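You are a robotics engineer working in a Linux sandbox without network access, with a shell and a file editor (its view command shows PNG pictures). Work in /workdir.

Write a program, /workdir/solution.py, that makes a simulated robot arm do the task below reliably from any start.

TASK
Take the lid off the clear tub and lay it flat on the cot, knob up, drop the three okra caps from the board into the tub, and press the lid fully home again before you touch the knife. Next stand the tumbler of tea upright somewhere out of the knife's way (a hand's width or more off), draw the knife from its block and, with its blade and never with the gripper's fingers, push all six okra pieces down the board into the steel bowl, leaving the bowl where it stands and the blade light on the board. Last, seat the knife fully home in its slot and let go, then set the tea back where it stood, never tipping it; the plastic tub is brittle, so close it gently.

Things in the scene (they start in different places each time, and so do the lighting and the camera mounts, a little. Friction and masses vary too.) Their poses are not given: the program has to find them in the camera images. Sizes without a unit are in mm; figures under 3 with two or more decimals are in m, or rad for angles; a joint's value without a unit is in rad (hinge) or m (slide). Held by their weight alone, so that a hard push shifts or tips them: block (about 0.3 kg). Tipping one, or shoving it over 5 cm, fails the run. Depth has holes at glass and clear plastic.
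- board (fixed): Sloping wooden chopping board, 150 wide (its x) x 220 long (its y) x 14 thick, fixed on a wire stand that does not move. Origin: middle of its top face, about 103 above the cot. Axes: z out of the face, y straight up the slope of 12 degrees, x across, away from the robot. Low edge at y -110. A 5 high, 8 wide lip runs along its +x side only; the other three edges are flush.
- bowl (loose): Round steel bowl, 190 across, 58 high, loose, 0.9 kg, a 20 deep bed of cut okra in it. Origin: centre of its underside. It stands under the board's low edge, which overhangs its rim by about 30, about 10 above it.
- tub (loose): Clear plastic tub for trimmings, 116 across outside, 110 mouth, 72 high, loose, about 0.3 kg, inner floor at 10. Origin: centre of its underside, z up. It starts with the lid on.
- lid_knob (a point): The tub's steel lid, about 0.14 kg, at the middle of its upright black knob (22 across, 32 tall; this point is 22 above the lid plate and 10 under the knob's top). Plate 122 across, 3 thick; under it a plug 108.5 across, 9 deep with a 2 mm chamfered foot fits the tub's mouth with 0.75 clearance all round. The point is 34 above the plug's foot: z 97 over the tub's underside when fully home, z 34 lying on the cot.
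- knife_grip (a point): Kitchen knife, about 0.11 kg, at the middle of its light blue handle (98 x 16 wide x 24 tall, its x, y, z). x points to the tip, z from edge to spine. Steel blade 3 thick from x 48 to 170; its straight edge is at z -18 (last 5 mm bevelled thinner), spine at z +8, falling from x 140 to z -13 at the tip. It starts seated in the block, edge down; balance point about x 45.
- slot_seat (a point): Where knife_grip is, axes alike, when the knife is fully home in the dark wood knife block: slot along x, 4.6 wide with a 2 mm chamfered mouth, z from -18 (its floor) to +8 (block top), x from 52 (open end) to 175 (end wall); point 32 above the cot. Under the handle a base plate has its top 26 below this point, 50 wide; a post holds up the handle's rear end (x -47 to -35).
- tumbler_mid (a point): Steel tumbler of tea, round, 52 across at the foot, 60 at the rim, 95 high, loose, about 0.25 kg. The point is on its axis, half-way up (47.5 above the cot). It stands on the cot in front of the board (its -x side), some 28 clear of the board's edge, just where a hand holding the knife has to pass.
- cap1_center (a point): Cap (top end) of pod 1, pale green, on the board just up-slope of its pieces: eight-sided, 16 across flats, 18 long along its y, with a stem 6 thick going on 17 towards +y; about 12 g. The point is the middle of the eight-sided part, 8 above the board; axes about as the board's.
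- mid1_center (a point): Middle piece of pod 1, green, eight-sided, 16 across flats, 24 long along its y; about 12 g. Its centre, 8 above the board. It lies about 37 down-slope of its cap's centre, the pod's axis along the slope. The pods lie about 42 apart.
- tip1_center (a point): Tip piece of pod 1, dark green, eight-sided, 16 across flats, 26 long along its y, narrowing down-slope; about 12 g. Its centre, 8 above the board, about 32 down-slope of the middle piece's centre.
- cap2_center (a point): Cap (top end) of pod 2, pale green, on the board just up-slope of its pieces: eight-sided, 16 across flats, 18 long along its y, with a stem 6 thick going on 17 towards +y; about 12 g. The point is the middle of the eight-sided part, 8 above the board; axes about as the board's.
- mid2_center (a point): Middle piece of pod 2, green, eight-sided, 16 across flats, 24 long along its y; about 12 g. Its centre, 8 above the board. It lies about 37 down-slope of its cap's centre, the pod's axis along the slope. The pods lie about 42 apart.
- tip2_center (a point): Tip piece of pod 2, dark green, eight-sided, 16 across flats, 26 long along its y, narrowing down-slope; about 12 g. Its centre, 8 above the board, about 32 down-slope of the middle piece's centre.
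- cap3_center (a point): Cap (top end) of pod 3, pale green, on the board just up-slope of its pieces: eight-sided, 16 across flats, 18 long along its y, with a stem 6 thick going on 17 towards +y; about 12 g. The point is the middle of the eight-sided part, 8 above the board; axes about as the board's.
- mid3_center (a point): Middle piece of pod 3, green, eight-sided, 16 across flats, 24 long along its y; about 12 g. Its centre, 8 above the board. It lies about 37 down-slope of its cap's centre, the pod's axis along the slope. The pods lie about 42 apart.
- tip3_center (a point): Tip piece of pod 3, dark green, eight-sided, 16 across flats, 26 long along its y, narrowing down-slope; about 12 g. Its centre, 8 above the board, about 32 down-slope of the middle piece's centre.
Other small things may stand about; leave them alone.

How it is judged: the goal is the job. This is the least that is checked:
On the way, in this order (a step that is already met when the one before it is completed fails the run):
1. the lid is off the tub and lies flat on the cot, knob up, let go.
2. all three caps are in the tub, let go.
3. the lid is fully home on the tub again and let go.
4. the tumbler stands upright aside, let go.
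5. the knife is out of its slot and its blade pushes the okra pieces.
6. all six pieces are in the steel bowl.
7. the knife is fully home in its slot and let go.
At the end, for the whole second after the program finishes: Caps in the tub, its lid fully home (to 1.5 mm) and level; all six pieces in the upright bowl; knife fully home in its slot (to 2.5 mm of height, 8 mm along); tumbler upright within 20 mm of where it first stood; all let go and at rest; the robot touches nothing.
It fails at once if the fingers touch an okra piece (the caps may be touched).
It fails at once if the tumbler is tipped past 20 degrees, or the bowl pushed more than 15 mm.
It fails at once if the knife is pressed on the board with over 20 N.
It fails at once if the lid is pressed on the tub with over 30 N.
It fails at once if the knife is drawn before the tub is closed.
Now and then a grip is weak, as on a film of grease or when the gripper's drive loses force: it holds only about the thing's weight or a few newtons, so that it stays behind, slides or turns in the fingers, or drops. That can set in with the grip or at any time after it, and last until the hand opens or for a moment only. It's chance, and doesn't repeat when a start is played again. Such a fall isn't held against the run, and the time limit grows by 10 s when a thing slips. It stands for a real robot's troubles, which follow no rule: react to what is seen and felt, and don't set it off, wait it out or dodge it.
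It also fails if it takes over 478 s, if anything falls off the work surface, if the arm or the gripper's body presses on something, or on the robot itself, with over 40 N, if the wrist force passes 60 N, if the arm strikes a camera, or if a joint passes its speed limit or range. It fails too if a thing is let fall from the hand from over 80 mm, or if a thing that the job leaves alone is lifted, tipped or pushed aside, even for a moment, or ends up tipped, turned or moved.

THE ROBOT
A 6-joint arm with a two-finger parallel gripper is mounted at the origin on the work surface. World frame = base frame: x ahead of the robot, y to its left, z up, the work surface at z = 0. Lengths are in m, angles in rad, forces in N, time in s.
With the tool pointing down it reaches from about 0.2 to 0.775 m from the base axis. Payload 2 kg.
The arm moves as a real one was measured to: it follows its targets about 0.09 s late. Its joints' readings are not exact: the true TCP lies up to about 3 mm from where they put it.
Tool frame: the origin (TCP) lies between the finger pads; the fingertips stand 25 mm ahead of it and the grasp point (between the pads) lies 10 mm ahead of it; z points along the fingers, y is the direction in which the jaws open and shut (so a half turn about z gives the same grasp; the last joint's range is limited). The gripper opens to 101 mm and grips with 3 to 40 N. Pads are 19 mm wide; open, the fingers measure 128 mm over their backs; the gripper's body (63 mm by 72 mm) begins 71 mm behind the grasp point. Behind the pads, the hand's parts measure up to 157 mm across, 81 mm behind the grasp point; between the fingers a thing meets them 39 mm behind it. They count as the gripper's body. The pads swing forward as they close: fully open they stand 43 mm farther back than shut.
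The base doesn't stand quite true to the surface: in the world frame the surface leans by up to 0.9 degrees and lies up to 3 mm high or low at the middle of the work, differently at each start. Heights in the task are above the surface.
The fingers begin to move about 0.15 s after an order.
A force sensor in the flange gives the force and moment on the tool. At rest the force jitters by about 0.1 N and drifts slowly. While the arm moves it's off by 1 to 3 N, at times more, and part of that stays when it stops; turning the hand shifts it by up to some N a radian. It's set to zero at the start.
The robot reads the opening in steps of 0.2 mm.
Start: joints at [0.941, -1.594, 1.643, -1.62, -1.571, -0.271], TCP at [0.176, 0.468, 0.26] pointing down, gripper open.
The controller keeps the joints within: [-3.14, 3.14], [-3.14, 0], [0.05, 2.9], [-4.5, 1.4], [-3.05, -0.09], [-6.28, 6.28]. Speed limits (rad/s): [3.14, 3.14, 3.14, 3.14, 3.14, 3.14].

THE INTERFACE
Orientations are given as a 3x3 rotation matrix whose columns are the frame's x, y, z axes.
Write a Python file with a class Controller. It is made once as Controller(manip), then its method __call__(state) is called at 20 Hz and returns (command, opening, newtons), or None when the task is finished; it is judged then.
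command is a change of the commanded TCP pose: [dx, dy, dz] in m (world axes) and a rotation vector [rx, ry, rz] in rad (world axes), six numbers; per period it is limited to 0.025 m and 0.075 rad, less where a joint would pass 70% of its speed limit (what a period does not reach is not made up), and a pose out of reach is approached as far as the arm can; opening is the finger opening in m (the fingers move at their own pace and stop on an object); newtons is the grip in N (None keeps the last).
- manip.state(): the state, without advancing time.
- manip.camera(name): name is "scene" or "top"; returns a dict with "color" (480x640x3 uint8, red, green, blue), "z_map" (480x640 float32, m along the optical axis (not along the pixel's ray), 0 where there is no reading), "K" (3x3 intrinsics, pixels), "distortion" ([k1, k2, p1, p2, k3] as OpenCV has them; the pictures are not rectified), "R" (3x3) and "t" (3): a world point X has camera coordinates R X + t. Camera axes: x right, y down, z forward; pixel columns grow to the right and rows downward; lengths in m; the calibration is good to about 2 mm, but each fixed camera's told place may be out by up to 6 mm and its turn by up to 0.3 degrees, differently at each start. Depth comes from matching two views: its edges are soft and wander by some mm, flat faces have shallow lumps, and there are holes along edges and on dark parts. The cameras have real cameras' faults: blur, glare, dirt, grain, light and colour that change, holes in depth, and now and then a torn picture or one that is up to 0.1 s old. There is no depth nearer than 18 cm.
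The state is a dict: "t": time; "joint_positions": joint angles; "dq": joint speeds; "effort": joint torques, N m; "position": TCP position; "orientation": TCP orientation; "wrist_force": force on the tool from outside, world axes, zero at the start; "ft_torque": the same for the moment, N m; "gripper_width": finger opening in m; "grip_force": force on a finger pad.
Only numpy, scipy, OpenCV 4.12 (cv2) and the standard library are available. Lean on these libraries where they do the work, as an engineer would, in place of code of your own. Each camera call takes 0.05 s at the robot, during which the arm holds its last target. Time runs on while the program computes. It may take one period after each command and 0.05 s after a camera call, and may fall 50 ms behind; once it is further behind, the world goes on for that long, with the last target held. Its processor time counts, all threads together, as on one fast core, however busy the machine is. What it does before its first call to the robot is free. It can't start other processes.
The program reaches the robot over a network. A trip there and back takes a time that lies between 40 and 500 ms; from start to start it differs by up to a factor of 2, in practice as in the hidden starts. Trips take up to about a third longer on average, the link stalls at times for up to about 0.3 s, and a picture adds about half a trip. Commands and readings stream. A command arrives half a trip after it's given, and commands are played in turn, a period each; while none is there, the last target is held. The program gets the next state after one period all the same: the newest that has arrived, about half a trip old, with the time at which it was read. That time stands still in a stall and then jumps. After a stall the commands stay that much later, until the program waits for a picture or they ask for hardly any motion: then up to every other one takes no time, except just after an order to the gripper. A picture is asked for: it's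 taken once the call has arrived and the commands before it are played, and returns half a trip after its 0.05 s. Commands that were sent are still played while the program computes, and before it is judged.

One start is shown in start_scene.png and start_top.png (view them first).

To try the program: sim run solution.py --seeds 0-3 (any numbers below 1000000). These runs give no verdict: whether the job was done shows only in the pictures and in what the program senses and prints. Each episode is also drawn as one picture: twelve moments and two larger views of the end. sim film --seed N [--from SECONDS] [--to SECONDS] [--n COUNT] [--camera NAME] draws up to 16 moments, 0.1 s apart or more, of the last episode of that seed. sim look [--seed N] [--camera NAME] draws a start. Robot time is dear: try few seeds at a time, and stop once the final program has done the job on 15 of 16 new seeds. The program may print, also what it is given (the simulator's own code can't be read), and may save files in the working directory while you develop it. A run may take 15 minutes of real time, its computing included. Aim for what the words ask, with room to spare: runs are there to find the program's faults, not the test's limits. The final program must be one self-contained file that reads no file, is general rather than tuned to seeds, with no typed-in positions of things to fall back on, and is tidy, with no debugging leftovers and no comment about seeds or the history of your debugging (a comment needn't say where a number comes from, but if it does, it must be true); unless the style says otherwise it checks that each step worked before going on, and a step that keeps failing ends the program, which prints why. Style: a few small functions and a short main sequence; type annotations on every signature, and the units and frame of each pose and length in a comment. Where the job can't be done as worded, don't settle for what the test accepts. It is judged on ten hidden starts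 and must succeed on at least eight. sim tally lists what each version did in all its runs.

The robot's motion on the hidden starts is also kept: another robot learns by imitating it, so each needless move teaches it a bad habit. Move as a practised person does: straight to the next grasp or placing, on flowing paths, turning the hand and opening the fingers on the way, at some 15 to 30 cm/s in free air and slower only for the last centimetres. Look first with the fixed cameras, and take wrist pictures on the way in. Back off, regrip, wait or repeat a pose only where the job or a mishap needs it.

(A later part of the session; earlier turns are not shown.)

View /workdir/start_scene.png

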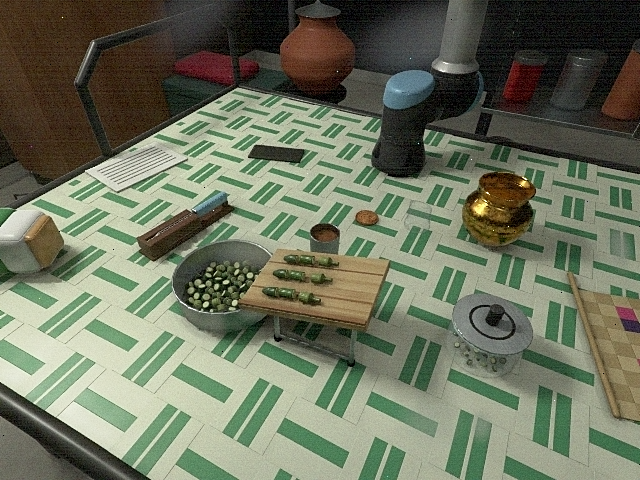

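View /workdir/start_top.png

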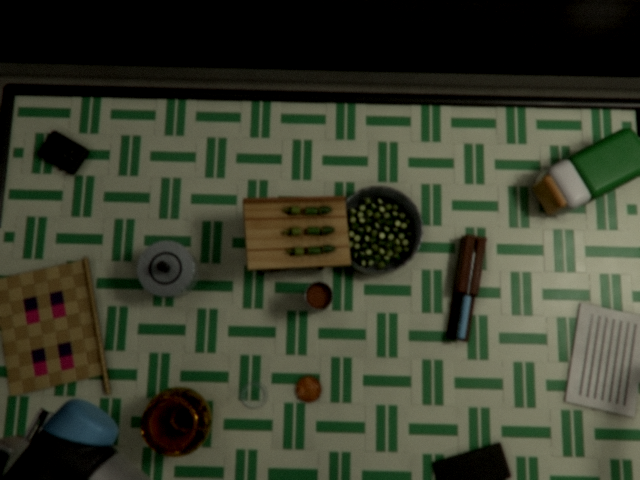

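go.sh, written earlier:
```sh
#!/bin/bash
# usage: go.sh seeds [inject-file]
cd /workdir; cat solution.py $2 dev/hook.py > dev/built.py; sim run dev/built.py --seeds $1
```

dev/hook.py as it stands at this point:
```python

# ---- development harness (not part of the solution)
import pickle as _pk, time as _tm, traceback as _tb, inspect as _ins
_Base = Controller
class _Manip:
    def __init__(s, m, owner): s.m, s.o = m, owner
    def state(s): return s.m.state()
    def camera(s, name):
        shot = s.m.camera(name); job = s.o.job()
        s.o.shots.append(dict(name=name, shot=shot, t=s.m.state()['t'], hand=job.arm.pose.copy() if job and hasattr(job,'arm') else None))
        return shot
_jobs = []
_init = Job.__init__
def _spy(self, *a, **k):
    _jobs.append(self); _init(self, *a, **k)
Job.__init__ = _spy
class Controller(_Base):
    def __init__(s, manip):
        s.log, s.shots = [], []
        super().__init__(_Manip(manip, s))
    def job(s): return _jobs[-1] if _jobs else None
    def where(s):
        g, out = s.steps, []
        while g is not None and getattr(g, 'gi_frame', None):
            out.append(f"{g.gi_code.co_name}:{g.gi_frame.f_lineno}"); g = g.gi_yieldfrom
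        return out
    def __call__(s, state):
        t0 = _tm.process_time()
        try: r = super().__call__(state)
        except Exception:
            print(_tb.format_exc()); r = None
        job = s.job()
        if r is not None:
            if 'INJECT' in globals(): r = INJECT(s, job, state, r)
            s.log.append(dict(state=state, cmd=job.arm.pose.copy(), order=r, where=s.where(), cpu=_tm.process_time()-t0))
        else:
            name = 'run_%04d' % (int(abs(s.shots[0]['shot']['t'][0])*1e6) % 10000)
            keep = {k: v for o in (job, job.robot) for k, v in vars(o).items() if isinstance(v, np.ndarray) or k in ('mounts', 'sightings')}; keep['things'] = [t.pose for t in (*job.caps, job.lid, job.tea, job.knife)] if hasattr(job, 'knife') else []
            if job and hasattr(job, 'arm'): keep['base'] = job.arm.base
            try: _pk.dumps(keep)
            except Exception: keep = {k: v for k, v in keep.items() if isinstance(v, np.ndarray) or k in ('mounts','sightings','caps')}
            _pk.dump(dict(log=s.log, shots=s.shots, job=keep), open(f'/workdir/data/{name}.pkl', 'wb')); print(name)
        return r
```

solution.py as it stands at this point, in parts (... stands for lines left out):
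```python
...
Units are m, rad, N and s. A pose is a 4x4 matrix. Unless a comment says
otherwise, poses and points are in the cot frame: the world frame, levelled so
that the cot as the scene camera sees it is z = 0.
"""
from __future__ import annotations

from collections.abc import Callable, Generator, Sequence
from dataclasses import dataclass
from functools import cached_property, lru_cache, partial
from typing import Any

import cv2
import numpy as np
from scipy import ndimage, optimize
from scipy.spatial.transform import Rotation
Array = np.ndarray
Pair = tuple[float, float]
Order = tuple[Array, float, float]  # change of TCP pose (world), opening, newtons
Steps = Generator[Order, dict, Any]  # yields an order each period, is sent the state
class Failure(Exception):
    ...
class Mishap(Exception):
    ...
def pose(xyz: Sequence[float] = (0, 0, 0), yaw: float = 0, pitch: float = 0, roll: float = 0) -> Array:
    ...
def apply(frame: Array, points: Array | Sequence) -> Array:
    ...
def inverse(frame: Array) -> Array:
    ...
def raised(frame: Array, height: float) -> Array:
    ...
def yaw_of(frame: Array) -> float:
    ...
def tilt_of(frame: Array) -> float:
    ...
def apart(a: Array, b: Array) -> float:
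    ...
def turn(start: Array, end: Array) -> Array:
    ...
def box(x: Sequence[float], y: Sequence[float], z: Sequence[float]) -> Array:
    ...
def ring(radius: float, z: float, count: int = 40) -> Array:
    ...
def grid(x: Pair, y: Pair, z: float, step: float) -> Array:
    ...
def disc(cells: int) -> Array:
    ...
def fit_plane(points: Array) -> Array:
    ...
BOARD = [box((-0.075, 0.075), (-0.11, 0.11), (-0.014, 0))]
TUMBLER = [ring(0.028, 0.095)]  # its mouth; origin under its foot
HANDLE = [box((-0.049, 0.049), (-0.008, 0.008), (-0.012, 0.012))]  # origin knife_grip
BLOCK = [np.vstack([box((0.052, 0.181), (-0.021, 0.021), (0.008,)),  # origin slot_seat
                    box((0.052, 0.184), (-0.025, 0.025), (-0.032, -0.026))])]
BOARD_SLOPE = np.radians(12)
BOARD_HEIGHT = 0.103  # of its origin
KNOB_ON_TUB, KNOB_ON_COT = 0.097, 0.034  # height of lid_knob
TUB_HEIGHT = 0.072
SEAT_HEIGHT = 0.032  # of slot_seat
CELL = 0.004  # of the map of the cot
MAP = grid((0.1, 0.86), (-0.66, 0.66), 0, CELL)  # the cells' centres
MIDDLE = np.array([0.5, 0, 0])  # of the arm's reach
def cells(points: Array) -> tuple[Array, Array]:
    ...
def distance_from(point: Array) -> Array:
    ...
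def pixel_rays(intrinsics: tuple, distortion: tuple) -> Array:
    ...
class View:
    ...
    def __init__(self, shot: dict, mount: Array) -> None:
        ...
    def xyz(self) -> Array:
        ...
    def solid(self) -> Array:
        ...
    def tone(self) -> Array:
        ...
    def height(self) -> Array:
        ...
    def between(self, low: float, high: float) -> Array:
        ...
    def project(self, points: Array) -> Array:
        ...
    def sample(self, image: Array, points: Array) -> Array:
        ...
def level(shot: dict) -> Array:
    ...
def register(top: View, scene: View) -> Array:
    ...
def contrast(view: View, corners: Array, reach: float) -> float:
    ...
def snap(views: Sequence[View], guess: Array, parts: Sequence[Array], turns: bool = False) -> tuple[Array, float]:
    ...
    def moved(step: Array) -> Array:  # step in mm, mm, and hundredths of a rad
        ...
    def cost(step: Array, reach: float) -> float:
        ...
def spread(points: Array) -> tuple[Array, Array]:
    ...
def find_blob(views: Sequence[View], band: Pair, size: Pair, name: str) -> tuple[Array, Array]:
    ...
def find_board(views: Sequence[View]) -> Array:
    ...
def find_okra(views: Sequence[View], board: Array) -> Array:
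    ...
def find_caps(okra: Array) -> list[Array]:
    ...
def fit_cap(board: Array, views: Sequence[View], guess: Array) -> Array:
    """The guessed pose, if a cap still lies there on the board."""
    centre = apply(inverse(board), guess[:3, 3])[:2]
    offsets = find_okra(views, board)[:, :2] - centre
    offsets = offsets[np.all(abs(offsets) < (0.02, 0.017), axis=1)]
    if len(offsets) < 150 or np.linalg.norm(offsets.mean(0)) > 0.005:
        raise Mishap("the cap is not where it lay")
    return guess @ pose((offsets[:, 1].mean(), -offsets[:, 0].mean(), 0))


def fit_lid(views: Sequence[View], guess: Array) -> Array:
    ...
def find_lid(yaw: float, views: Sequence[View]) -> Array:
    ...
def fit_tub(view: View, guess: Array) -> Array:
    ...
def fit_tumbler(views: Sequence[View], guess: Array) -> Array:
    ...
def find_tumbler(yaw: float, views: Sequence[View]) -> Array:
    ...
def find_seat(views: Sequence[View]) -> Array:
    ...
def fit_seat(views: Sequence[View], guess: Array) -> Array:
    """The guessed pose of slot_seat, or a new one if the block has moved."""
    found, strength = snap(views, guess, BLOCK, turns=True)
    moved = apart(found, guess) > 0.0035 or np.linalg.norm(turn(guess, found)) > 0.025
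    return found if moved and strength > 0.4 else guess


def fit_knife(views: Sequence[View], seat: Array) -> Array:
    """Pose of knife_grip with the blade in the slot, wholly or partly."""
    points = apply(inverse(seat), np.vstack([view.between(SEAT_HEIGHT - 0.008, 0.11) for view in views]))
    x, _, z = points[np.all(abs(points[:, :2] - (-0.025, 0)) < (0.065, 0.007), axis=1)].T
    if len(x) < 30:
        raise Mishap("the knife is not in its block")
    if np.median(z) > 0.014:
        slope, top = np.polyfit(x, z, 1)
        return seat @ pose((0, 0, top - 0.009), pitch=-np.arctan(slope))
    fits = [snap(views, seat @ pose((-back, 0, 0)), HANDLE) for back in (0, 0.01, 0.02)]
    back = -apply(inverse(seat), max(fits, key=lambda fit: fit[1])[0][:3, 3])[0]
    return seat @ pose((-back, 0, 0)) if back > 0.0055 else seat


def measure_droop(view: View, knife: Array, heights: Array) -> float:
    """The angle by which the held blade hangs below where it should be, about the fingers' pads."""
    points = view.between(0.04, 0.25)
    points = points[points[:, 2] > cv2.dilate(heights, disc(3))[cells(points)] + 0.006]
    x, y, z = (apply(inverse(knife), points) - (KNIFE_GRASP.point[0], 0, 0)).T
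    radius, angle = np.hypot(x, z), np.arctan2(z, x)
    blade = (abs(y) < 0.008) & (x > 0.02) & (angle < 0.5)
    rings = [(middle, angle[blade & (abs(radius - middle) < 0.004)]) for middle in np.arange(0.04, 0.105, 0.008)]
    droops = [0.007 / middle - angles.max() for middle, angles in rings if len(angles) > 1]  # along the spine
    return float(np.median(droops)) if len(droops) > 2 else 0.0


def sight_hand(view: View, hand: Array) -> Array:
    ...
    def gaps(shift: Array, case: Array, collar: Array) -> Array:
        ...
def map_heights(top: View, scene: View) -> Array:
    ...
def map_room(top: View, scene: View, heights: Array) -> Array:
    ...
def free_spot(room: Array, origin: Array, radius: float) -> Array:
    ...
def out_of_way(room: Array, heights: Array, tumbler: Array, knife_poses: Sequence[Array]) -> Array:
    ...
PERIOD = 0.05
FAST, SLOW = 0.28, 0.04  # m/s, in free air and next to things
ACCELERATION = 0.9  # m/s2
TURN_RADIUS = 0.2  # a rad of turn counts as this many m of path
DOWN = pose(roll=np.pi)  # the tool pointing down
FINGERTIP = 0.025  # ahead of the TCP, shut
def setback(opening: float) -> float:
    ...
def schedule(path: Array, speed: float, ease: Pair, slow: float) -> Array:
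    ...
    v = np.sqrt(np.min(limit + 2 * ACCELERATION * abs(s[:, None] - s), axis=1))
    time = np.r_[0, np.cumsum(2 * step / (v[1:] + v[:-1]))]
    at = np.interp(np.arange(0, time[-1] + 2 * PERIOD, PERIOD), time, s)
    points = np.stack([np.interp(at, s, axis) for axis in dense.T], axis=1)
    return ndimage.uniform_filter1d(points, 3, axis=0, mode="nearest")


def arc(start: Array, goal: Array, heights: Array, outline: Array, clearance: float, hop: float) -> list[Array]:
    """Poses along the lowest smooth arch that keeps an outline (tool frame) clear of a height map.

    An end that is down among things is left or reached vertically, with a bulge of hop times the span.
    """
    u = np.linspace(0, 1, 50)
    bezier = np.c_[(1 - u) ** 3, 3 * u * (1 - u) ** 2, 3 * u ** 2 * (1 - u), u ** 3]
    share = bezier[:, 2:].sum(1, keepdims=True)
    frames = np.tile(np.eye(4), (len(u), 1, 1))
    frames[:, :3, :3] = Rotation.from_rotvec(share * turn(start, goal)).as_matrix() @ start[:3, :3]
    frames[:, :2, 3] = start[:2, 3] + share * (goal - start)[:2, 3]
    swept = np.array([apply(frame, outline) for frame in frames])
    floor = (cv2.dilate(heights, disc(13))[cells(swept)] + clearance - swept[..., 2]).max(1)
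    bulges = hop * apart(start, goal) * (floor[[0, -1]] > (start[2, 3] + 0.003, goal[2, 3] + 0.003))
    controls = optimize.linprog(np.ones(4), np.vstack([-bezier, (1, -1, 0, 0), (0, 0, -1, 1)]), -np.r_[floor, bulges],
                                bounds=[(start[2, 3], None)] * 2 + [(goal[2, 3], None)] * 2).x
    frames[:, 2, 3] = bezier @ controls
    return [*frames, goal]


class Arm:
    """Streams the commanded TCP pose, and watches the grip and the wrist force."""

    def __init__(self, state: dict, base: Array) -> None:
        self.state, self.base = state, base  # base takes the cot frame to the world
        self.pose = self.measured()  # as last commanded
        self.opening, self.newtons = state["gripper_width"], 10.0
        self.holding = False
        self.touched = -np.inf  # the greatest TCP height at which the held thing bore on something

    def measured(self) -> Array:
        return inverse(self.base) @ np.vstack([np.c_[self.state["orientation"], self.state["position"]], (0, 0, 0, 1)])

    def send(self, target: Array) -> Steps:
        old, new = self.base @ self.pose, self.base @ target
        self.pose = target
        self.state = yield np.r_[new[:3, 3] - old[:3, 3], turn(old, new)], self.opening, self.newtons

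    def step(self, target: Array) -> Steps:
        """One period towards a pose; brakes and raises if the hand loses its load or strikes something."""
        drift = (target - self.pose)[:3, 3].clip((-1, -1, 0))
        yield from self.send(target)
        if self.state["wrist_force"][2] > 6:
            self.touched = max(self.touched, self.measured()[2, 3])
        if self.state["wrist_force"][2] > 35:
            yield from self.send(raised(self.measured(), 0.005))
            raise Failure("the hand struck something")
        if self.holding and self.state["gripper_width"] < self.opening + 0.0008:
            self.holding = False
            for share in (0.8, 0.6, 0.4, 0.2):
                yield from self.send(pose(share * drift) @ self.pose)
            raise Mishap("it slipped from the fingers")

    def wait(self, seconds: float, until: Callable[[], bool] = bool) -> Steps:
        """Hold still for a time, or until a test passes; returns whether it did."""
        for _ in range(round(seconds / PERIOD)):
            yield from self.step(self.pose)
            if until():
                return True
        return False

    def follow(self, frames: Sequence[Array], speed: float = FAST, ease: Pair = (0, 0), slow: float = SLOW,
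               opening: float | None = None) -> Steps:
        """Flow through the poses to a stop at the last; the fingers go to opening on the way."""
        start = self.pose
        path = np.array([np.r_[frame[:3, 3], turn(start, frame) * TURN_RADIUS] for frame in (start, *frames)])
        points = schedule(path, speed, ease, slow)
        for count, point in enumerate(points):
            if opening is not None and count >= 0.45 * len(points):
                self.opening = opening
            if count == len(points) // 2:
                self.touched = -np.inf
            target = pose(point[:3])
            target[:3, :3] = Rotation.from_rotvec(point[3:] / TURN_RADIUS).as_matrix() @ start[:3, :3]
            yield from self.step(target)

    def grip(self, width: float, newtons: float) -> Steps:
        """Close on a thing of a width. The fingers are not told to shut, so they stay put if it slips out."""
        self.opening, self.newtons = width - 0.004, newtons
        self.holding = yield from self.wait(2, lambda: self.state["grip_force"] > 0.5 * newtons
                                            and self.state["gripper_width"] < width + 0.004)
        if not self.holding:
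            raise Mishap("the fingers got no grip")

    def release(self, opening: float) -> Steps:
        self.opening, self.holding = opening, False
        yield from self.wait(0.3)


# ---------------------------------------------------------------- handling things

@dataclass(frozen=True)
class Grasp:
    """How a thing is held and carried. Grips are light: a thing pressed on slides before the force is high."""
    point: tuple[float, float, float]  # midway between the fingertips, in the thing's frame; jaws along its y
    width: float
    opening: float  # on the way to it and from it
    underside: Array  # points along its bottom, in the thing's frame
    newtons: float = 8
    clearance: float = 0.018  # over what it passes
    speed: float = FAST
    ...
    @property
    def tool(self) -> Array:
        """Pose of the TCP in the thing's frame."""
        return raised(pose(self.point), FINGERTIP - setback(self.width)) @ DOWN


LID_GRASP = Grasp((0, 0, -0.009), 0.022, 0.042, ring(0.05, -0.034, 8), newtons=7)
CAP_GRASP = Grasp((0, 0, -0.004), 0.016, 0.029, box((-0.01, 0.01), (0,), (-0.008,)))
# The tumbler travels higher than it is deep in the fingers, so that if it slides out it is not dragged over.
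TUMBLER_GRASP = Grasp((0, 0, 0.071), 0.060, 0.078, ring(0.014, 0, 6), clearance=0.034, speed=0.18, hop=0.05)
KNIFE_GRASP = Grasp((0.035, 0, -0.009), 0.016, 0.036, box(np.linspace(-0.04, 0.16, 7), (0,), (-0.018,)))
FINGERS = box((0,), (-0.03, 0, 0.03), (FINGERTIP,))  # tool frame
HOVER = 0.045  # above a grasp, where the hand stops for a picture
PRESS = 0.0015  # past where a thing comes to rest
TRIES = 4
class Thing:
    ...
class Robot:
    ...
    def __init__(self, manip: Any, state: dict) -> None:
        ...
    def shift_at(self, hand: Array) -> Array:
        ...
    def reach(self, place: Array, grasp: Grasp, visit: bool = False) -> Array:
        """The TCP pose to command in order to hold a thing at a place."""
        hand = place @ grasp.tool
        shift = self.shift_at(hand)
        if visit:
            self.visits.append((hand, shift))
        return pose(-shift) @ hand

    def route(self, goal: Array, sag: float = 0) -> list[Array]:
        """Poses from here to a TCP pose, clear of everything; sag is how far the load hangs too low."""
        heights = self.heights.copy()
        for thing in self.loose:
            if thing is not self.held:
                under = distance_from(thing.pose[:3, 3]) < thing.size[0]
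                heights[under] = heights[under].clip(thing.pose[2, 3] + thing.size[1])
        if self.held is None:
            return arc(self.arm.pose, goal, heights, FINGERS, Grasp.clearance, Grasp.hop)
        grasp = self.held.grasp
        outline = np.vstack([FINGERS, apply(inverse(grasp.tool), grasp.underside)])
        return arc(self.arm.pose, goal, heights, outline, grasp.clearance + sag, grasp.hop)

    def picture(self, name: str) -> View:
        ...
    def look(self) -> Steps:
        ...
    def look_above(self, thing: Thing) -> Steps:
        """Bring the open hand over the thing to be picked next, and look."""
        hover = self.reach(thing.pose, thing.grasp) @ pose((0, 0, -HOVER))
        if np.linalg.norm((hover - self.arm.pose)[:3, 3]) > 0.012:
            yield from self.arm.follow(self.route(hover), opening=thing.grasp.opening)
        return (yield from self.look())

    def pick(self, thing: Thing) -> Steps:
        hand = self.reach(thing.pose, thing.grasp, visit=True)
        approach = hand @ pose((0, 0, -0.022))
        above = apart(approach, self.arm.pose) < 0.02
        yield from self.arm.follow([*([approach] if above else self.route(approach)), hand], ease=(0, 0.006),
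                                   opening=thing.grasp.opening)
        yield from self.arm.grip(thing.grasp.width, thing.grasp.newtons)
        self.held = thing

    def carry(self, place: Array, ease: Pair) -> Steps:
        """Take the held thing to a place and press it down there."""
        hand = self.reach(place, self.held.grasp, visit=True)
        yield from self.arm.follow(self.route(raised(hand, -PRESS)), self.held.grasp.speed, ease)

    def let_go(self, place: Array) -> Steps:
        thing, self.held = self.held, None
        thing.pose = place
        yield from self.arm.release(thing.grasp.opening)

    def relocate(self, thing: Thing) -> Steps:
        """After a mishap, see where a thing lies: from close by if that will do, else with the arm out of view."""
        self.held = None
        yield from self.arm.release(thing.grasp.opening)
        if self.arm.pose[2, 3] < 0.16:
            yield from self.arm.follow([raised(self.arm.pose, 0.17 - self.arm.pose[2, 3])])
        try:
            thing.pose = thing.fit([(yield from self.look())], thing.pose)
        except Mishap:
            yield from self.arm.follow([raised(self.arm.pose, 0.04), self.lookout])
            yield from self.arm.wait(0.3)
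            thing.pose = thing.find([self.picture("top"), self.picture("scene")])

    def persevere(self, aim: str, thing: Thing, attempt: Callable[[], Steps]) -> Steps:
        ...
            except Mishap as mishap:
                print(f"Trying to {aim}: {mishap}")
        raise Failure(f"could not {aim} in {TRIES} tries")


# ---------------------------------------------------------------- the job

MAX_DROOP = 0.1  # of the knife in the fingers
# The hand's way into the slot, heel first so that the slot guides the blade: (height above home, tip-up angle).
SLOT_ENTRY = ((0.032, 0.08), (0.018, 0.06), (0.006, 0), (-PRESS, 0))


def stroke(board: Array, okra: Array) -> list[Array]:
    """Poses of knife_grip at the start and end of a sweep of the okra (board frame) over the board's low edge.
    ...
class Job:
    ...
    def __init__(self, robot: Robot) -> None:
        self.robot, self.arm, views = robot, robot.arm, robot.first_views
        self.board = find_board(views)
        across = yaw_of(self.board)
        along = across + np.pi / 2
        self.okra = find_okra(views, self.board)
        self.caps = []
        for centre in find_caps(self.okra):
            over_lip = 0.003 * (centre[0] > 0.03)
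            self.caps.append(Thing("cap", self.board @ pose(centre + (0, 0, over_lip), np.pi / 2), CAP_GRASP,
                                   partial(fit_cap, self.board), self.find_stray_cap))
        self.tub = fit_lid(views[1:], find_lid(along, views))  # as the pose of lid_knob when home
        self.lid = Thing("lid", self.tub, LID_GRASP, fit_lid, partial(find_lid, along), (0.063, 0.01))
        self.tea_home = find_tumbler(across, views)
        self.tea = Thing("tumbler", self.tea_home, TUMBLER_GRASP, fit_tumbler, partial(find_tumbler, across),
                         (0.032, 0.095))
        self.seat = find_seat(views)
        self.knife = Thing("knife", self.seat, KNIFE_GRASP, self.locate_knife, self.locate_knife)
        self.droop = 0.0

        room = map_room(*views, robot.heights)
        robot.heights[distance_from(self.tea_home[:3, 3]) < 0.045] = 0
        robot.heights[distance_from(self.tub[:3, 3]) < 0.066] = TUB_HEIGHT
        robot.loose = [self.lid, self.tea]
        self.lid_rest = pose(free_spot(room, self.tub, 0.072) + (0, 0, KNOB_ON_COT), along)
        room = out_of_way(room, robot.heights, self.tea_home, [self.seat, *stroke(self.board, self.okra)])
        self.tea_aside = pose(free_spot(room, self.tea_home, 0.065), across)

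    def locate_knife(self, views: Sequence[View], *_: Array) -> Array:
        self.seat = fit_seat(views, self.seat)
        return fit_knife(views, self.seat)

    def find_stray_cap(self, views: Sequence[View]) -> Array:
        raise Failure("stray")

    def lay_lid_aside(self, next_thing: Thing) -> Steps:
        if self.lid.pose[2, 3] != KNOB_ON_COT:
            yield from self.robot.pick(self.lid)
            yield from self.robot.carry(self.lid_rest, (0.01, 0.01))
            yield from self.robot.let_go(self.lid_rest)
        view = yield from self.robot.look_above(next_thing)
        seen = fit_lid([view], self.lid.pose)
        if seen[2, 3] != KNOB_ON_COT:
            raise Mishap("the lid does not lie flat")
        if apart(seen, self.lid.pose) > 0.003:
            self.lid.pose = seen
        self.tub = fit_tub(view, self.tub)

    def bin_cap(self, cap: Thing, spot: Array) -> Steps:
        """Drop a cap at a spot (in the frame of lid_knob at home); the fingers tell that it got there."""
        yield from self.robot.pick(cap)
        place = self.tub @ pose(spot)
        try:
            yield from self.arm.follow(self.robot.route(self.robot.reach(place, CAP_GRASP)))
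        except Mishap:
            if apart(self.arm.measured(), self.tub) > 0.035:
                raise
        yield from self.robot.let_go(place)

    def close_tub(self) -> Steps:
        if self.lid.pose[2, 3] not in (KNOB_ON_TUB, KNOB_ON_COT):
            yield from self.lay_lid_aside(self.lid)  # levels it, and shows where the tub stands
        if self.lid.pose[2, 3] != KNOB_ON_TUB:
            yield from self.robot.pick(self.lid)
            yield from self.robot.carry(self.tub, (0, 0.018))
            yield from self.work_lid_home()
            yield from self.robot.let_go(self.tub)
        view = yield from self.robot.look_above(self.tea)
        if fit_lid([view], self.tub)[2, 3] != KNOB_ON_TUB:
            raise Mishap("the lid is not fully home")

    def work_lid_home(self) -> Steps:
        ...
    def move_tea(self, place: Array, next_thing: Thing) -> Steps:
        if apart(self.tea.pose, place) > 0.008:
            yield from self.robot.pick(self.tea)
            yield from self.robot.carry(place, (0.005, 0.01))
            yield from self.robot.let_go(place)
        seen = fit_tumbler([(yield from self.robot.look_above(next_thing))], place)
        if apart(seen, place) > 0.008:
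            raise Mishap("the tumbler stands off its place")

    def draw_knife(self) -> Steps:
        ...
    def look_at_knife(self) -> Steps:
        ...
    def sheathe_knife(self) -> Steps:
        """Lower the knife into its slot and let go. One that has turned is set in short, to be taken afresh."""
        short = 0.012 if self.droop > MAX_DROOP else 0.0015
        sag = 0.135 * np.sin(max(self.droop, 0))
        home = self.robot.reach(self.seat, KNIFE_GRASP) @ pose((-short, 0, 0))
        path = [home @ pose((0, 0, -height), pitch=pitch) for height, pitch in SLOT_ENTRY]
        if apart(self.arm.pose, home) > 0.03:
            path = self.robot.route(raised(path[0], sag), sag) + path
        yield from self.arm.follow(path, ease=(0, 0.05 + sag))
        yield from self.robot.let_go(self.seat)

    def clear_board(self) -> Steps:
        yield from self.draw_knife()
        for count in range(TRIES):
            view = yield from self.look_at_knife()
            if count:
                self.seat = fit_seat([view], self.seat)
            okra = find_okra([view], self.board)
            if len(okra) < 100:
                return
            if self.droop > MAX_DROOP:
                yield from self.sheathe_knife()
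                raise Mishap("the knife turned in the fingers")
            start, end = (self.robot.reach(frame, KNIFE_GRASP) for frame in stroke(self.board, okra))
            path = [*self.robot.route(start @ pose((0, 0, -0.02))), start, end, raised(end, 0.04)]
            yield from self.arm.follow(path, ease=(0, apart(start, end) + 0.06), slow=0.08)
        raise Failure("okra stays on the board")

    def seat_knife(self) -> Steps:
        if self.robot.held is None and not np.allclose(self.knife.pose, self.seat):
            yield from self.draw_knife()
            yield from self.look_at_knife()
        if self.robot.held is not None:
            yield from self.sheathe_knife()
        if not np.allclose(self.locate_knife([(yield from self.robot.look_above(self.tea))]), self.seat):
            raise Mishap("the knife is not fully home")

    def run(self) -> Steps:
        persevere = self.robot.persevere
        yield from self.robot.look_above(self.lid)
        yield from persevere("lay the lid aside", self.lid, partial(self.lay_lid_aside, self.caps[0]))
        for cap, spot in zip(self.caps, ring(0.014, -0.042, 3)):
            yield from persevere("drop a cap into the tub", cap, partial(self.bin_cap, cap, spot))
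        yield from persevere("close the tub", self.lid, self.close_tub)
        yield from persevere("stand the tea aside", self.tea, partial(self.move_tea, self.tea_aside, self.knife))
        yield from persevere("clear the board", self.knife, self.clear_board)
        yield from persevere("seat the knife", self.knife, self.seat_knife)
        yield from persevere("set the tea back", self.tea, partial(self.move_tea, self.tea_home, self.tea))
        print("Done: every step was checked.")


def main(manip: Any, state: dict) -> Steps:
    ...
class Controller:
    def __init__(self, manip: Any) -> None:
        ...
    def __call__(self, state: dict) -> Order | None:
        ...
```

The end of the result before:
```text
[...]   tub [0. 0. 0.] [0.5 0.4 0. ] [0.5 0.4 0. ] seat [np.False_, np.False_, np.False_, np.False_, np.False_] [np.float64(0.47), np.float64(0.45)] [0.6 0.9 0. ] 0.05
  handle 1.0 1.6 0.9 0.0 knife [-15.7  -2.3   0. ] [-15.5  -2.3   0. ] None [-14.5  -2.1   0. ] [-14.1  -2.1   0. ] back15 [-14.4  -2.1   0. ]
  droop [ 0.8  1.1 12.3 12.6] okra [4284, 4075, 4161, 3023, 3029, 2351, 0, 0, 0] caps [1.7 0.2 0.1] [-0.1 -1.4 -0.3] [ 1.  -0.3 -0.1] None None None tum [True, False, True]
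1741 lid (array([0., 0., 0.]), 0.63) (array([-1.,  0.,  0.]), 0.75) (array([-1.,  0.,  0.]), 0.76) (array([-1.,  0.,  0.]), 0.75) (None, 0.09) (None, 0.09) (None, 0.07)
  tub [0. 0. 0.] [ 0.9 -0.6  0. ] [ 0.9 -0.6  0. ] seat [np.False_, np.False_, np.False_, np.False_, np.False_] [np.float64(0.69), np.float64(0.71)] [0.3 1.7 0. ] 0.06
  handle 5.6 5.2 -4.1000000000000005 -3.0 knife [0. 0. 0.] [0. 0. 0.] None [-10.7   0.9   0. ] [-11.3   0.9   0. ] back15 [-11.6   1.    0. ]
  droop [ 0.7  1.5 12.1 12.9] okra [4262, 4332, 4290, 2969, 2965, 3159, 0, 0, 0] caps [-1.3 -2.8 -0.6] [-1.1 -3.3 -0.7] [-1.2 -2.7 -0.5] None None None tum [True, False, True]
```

```bash
cd /workdir; python3 - <<'E'
s=open('solution.py').read()
a=s.index('    fits = [snap(views, seat @');b=s.index('def measure_droop')
s=s[:a]+'''    along = np.arange(-0.11, 0.07, 0.001)
    top = apply(seat, box(along, (-0.003, 0, 0.003), (0.012,))).reshape(-1, 3, 3)
    blue = np.mean([view.sample(view.tone, top)[..., 1:].sum(2).mean(1) for view in views], axis=0)  # over green
    back = -along[np.argmax(ndimage.uniform_filter1d((blue - blue.max() / 2 + 0.05).clip(-0.05, 0.05), 94))] - 0.002
    return seat @ pose((-back, 0, 0)) if back > 0.0055 else seat


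'''+s[b:]
s=s.replace('moved and strength > 0.4','moved and strength > 0.33')
s=s.replace('''    if len(offsets) < 150 or np.linalg.norm(offsets.mean(0)) > 0.005:
        raise Mishap("the cap is not where it lay")
    return guess @ pose((offsets[:, 1].mean(), -offsets[:, 0].mean(), 0))
''','''    if len(offsets) < 150 or np.any(abs(offsets.mean(0)) > (0.003, 0.005)):
        raise Mishap("the cap is not where it lay")
    return guess


def find_stray(before: Sequence[View], now: Sequence[View], points: Array) -> tuple[Array, float] | None:
    """Centre and axis yaw of a pale green thing that has appeared on a 2 mm grid of points (NaN: skip), if any."""
    scores, weights = [], []
    for old, new in zip(before, now):
        was, tone = (view.sample(view.tone, np.nan_to_num(points)) for view in (old, new))
        change = tone - was
        change -= cv2.GaussianBlur(change, (0, 0), 15)
        light, redness, blueness = cv2.split(tone - np.percentile(tone, (80, 60, 50), axis=(0, 1)).diagonal())
        pale_green = (blueness < -0.12) & (redness < 0.02) & (light > -1.2)
        scores.append(np.linalg.norm(change, axis=2).clip(0, 0.4) * pale_green)
        weights.append(np.linalg.norm(old.sample(old.xyz, np.nan_to_num(points)) - points, axis=2) < 0.035)
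    weights[0] = np.ones_like(weights[0])
    score = np.average(scores, axis=0, weights=weights) * np.isfinite(points[..., 2])
    smooth = cv2.GaussianBlur(score, (0, 0), 2.5)
    if smooth.max() < 0.1:
        return None
    peak = points.reshape(-1, 3)[smooth.argmax()]
    blob = points[(np.linalg.norm(points - peak, axis=2) < 0.025) & (score > 0.5 * smooth.max())]
    return blob.mean(0), yaw_of(spread(blob)[0])
''')
s=s.replace('''        raise Failure("stray")
''','''        """Pose to take a dropped cap at, with the fingers clear of walls and pieces; the tub's if it went in."""
        points = grid((0.2, 0.82), (-0.56, 0.56), 0.008, 0.002)
        bowl = self.board @ pose((0, -0.175, 0))
        for frame, radius, height in ((bowl, 0.09, 0.02), (self.lid.pose, 0.061, 0.012), (self.tub, 0.062, np.nan)):
            points[np.linalg.norm(points[..., :2] - frame[:2, 3], axis=2) < radius, 2] += height
        x, y, _ = np.moveaxis(apply(inverse(pose(self.board[:3, 3], yaw_of(self.board))), points), 2, 0)
        on_board = (abs(x) < 0.075) & (abs(y) < 0.108)
        points[on_board, 2] = BOARD_HEIGHT + 0.008 + y[on_board] * np.tan(BOARD_SLOPE)
        stray = find_stray(self.robot.first_views, views, points)
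        if stray is None:
            if apart(self.arm.lost_at, self.tub) > 0.12:
                raise Mishap("the cap is not to be seen")
            return self.tub
        centre, yaw = stray
        heights = map_heights(*views)
        pieces = apply(self.board, find_okra(views, self.board))
        pieces = pieces[np.linalg.norm(pieces - centre, axis=1) > 0.016]
        for twist in (0, 0.3, -0.3, 0.6, -0.6):
            cap = pose(centre + (0, 0, 0.002), (yaw + twist) % np.pi)
            fingers = apply(cap, box((-0.01, 0, 0.01), (-0.029, -0.02, 0.02, 0.029), (0,)))
            near_piece = np.all(abs(apply(inverse(cap), pieces)[:, :2]) < (0.015, 0.033), axis=1).any()
            if heights[cells(fingers)].max() < centre[2] + 0.014 and not near_piece:
                return cap
        raise Failure("the cap has fallen where the fingers cannot take it")
''')
s=s.replace('''        yield from self.robot.pick(cap)
''','''        if cap.pose is self.tub:
            return
        yield from self.robot.pick(cap)
''')
s=s.replace('''            self.holding = False
            for share''','''            self.holding, self.lost_at = False, self.measured()
            for share''')
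s=s.replace('''        self.holding = False
        self.touched''','''        self.holding = False
        self.lost_at = self.pose  # where the hand last lost its load
        self.touched''')
s=s.replace("if apart(self.arm.measured(), self.tub) > 0.035","if apart(self.arm.lost_at, self.tub) > 0.035")
open('solution.py','w').write(s)
E
cd dev; sed -i 's/^    print(.  handle.,.*/    print("  knife",*[(lambda k:None if k is None else round((inverse(g)@k)[0,3]*1e3,1))(T(fit_knife,[V[i]],g)) for g in(seat,seat@pose((.015,0,0))) for i in(1,4,7,8,9)])/' t9.py; python3 t9.py | grep knife
cat > inj.py <<'E'

# ---- fault injection (development only)
# PLAN: list of (function name on the stack, nth grip within it, metres moved from the grip, kind)
_st = dict(was=False, counts={}, p0=None, open=0, todo=None)
def INJECT(c, job, state, r):
    arm = job.arm; names = [w.split(':')[0] for w in c.where()]
    step = next((n for n in names if n in ('lay_lid_aside','bin_cap','close_tub','move_tea','clear_board','seat_knife')), None)
    if arm.holding and not _st['was']:
        k = _st['counts'][step] = _st['counts'].get(step, 0) + 1
        _st['p0'] = arm.pose[:3,3].copy(); _st['todo'] = PLAN.get((step, k))
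    _st['was'] = arm.holding
    if _st['todo'] is not None and arm.holding:
        d, n = _st['todo']
        if np.linalg.norm((arm.pose[:3,3] - _st['p0'])[:2]) >= d:
            _st['open'] = n; _st['todo'] = None; print('inject', step, round(state['t'],1), arm.pose[:3,3].round(3))
    if _st['open'] > 0:
        _st['open'] -= 1
        return r[0], r[1] + 0.008, r[2]
    return r
E
cat inj.py > injA.py; cat >> injA.py <<'E'
PLAN = {('lay_lid_aside',1):(0,16), ('lay_lid_aside',2):(.11,6), ('bin_cap',1):(0,14), ('bin_cap',2):(.16,5), ('bin_cap',4):(.06,5), ('bin_cap',6):(.25,5),
        ('move_tea',1):(0,16), ('move_tea',2):(.06,6), ('clear_board',1):(0,16)}
E
cd ..; time dev/go.sh 0-1 dev/injA.py
```

```text
  knife 0.0 0.0 None 0.0 0.0 -12.0 -14.0 None -15.0 -14.0
  knife -0.0 -0.0 None -0.0 -0.0 -7.0 -7.0 None -9.0 -9.0
  knife 0.0 0.0 None 0.0 0.0 -11.0 -11.0 None -13.0 -13.0
  knife 0.0 0.0 None 0.0 0.0 -9.0 -9.0 None -10.0 -10.0
  knife 0.0 0.0 None 0.0 0.0 -14.0 -14.0 None -15.0 -15.0
  knife 0.0 0.0 None 0.0 0.0 -7.0 -6.0 None -6.0 -9.0
  knife -0.0 -0.0 None -0.0 -0.0 -9.0 -9.0 None -10.0 -12.0
  knife 0.0 0.0 None 0.0 0.0 -12.0 -13.0 None -14.0 -14.0
seed 0: stopped at 36.95 s: the arm or the gripper's body pressed on something with over 40 N (gripper body on tub_c9) (36.95 s, 0.53 s of it while the program computed)
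  peaks (forces smoothed over 0.04 s; joint_speed as a share of its limit): {'wrist_N': 40.59, 'joint_speed': 0.42}
  printed:
    inject lay_lid_aside 4.8 [0.501 0.344 0.107]
    Trying to lay the lid aside: it slipped from the fingers
    inject lay_lid_aside 11.0 [0.469 0.23  0.151]
    Trying to lay the lid aside: it slipped from the fingers
    inject bin_cap 21.9 [0.573 0.056 0.13 ]
    Trying to drop a cap into the tub: it slipped from the fingers
    inject bin_cap 27.5 [0.537 0.212 0.179]
    Trying to drop a cap into the tub: it slipped from the fingers
seed 1: stopped at 15.02 s: the force at the wrist passed 60 N (15.02 s, 0.28 s of it while the program computed)
  peaks (forces smoothed over 0.04 s; joint_speed as a share of its limit): {'wrist_N': 67.03, 'joint_speed': 0.3}
  printed:
    inject lay_lid_aside 7.4 [ 0.537 -0.355  0.117]
    Trying to lay the lid aside: it slipped from the fingers
    inject lay_lid_aside 14.0 [ 0.455 -0.271  0.142]
seed 0 drawn, picture: /workdir/pics/film_28_0.png
seed 1 drawn, picture: /workdir/pics/film_28_1.png
2 run

real	3m48.327s
user	0m0.079s
sys	0m0.021s
```

```bash
cd /workdir; sim film --seed 0 --from 27 --to 37 --n 16; sim film --seed 1 --from 13.6 --to 15.1 --n 12
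```

View /workdir/pics/film_28_0.png

View /workdir/pics/film_28_1.png

```text
picture: /workdir/pics/part_2_0.png
picture: /workdir/pics/part_3_1.png
```

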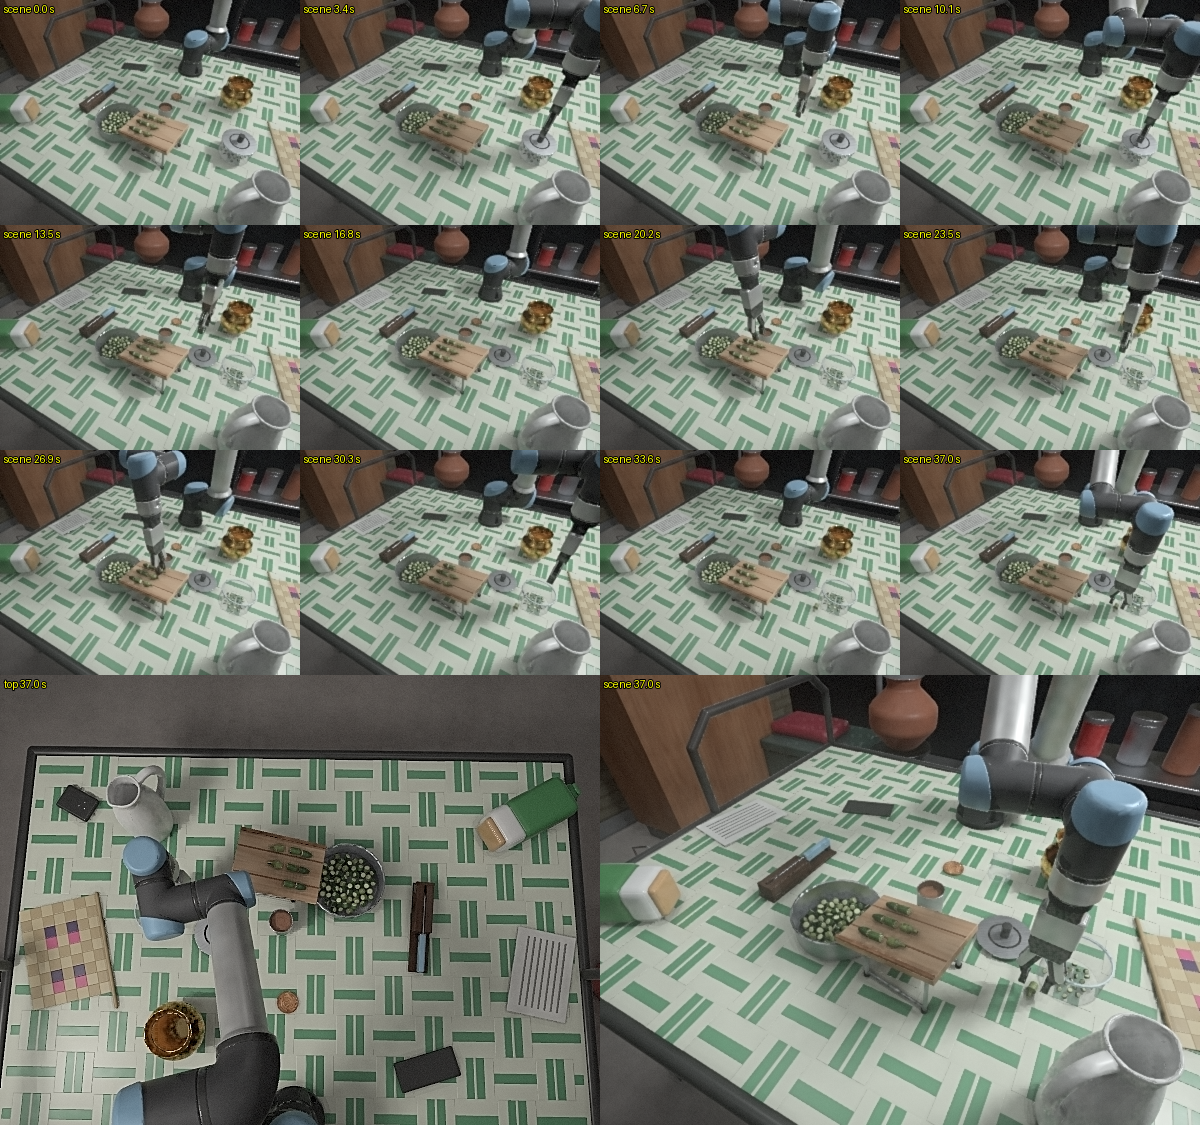

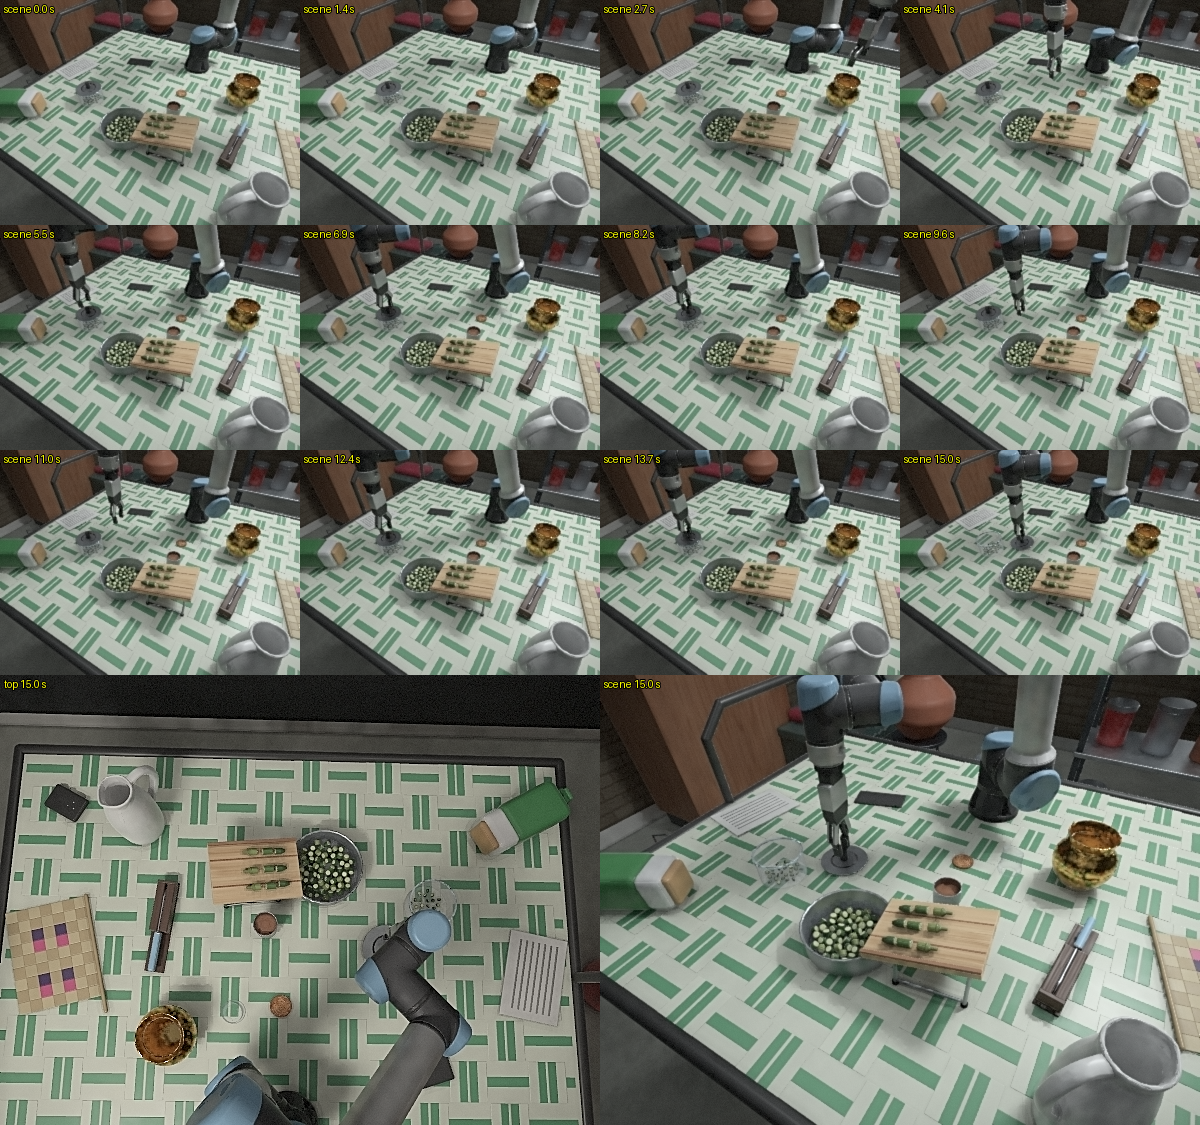

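```bash
cd /workdir; python3 - <<'E'
s=open('solution.py').read()
s=s.replace("from dataclasses import dataclass","from dataclasses import dataclass, replace")
s=s.replace('''        if self.holding and self.state["gripper_width"] < self.opening + 0.0008:''','''        if self.holding and self.state["grip_force"] < 0.02 and self.state["gripper_width"] < self.opening + 0.0004:''')
s=s.replace('''    def grip(self, width: float, newtons: float) -> Steps:
        """Close on a thing of a width. The fingers are not told to shut, so they stay put if it slips out."""
''','''    def grip(self, width: float, newtons: float, squeeze: float) -> Steps:
        """Close on a thing of about a width; should it slip out, the fingers close by no more than squeeze."""
''')
s=s.replace('''            raise Mishap("the fingers got no grip")
''','''            raise Mishap("the fingers got no grip")
        self.opening = min(self.state["gripper_width"], width) - squeeze
''')
s=s.replace("    newtons: float = 8\n","    newtons: float = 8\n    squeeze: float = 0.0008  # small, so that the fingers can come down astride a thing they have dropped\n")
s=s.replace("(0,), (-0.008,)))\n# The tumbler","(0,), (-0.008,)), squeeze=0.004)\n# The tumbler")
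s=s.replace("thing.grasp.width, thing.grasp.newtons)","thing.grasp.width, thing.grasp.newtons, thing.grasp.squeeze)")
s=s.replace('''    def carry(self, place: Array, ease: Pair) -> Steps:
        """Take the held thing to a place and press it down there."""
        hand = self.reach(place, self.held.grasp, visit=True)
        yield from self.arm.follow(self.route(raised(hand, -PRESS)), self.held.grasp.speed, ease)
''','''    def carry(self, place: Array) -> Steps:
        """Take the held thing to a place and press it down there.

        The last centimetres are slow, so that news of a drop arrives before the fingers reach what they dropped.
        """
        hand = self.reach(place, self.held.grasp, visit=True)
        path = [*self.route(raised(hand, 0.03)), raised(hand, -PRESS)]
        yield from self.arm.follow(path, self.held.grasp.speed, ease=(0.008, 0.046))
''')
s=s.replace(", (0.01, 0.01))",")").replace("carry(self.tub, (0, 0.018))","carry(self.tub)").replace("carry(place, (0.005, 0.01))","carry(place)")
s=s.replace("follow([raised(self.arm.pose, 0.04), self.lookout])","follow(self.route(self.lookout))")
s=s.replace('''    bulges = hop * apart(start, goal) * (floor[[0, -1]] > (start[2, 3] + 0.003, goal[2, 3] + 0.003))''','''    bulges = hop * apart(start, goal) * ((floor[0] > start[2, 3] + 0.003, land))''')
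s=s.replace("clearance: float, hop: float) -> list[Array]:","clearance: float, hop: float, land: bool) -> list[Array]:")
s=s.replace("An end that is down among things is left or reached vertically, with a bulge of hop times the span.","It sets off upwards if it starts down among things, and ends downwards if it is to land; hop times\n    the span is how far it bulges there.")
s=s.replace("def route(self, goal: Array, sag: float = 0)","def route(self, goal: Array, land: bool = True, sag: float = 0)")
s=s.replace("Grasp.clearance, Grasp.hop)","Grasp.clearance, Grasp.hop, land)").replace("grasp.clearance + sag, grasp.hop)","grasp.clearance + sag, grasp.hop, land)")
s=s.replace("self.route(hover)","self.route(hover, land=False)").replace("self.route(self.lookout)","self.route(self.lookout, land=False)").replace("raised(path[0], sag), sag)","raised(path[0], sag), sag=sag)")
s=s.replace('''        heights = map_heights(*views)
''','''        heights = cv2.dilate(np.maximum(map_heights(*views), self.robot.heights), disc(3))
''')
s=s.replace('''            fingers = apply(cap, box((-0.01, 0, 0.01), (-0.029, -0.02, 0.02, 0.029), (0,)))
            near_piece = np.all(abs(apply(inverse(cap), pieces)[:, :2]) < (0.015, 0.033), axis=1).any()
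            if heights[cells(fingers)].max() < centre[2] + 0.014 and not near_piece:
                return cap
''','''            hand = apply(cap, OPEN_HAND)
            near_piece = np.all(abs(apply(inverse(cap), pieces)[:, :2]) < (0.015, 0.036), axis=1).any()
            if np.all(heights[cells(hand)] < hand[:, 2]) and not near_piece:
                return cap
''')
s=s.replace('''MAX_DROOP = 0.1''','''# Corners of the pads, knuckles and body of the hand open round a stray cap, in the cap's frame.
OPEN_HAND = np.vstack([box((-x, 0, x), (-y, -0.7 * y, 0.7 * y, y), (z,))
                       for x, y, z in ((0.01, 0.032, 0.014), (0.013, 0.049, 0.03), (0.019, 0.038, 0.075))])
MAX_DROOP = 0.1''')
s=s.replace('''            self.caps.append(Thing("cap", self.board @ pose(centre + (0, 0, over_lip), np.pi / 2), CAP_GRASP,
                                   partial(fit_cap, self.board), self.find_stray_cap))
''','''            self.caps.append(Thing("cap", self.board @ pose(centre + (0, 0, over_lip), np.pi / 2), CAP_GRASP,
                                   partial(fit_cap, self.board), self.find_stray_cap))
''')
s=s.replace('''            return
        yield from self.robot.pick(cap)
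''','''            return
        if tilt_of(cap.pose) == 0:  # a stray, which may lie askew
            cap.grasp = replace(CAP_GRASP, opening=0.036)
        yield from self.robot.pick(cap)
''')
open('solution.py','w').write(s)
h=open('dev/hook.py').read()
h=h.replace('''            if 'INJECT' in globals(): r = INJECT(s, job, state, r)
''','''            if 'INJECT' in globals(): r = INJECT(s, job, state, r)
            if len(s.shots) > s.saved:
                s.saved = len(s.shots)
                if 'INJECT' in globals(): s.save(job)
''')
a=h.index("            name = 'run_");b=h.index('        return r\n',a)
body=h[a:b]
h=h[:a]+'            print(s.save(job))\n        return r\n    saved = 0\n    def save(s, job):\n'+''.join(l[4:] for l in body.splitlines(True)).replace('; print(name)','; return name')
open('dev/hook.py','w').write(h)
E
time dev/go.sh 0-1 dev/injA.py
```

```text
seed 0: ran (2.43 s, 0.23 s of it while the program computed)
  peaks (forces smoothed over 0.04 s; joint_speed as a share of its limit): {'wrist_N': 0.02, 'joint_speed': 0.0}
  printed:
    Traceback (most recent call last):
      File "/workdir/dev/built.py", line 1079, in __call__
        try: r = super().__call__(state)
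                 ~~~~~~~~~~~~~~~~^^^^^^^
      File "/workdir/dev/built.py", line 1023, in __call__
        return next(self.steps)
      File "/workdir/dev/built.py", line 1010, in main
        return (yield from job.run())
                ^^^^^^^^^^^^^^^^^^^^
      File "/workdir/dev/built.py", line 991, in run
        yield from self.robot.look_above(self.lid)
      File "/workdir/dev/built.py", line 752, in look_above
        yield from self.arm.follow(self.route(hover, land=False), opening=thing.grasp.opening)
                                   ~~~~~~~~~~^^^^^^^^^^^^^^^^^^^
      File "/workdir/dev/built.py", line 727, in route
        return arc(self.arm.pose, goal, heights, FINGERS, Grasp.clearance, Grasp.hop, land)
      File "/workdir/dev/built.py", line 560, in arc
        bulges = hop * apart(start, goal) * ((floor[0] > start[2, 3] + 0.003, land))
                 ~~~~~~~~~~~~~~~~~~~~~~~~~^~~~~~~~~~~~~~~~~~~~~~~~~~~~~~~~~~~~~~~~~~
    TypeError: can't multiply sequence by non-int of type 'float'
    
    run_3009
seed 1: ran (2.81 s, 0.28 s of it while the program computed)
  peaks (forces smoothed over 0.04 s; joint_speed as a share of its limit): {'wrist_N': 0.03, 'joint_speed': 0.0}
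  printed:
    Traceback (most recent call last):
      File "/workdir/dev/built.py", line 1079, in __call__
        try: r = super().__call__(state)
                 ~~~~~~~~~~~~~~~~^^^^^^^
      File "/workdir/dev/built.py", line 1023, in __call__
        return next(self.steps)
      File "/workdir/dev/built.py", line 1010, in main
        return (yield from job.run())
                ^^^^^^^^^^^^^^^^^^^^
      File "/workdir/dev/built.py", line 991, in run
        yield from self.robot.look_above(self.lid)
      File "/workdir/dev/built.py", line 752, in look_above
        yield from self.arm.follow(self.route(hover, land=False), opening=thing.grasp.opening)
                                   ~~~~~~~~~~^^^^^^^^^^^^^^^^^^^
      File "/workdir/dev/built.py", line 727, in route
        return arc(self.arm.pose, goal, heights, FINGERS, Grasp.clearance, Grasp.hop, land)
      File "/workdir/dev/built.py", line 560, in arc
        bulges = hop * apart(start, goal) * ((floor[0] > start[2, 3] + 0.003, land))
                 ~~~~~~~~~~~~~~~~~~~~~~~~~^~~~~~~~~~~~~~~~~~~~~~~~~~~~~~~~~~~~~~~~~~
    TypeError: can't multiply sequence by non-int of type 'float'
    
    run_4705
2 run

real	0m25.496s
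user	0m0.090s
sys	0m0.025s
```

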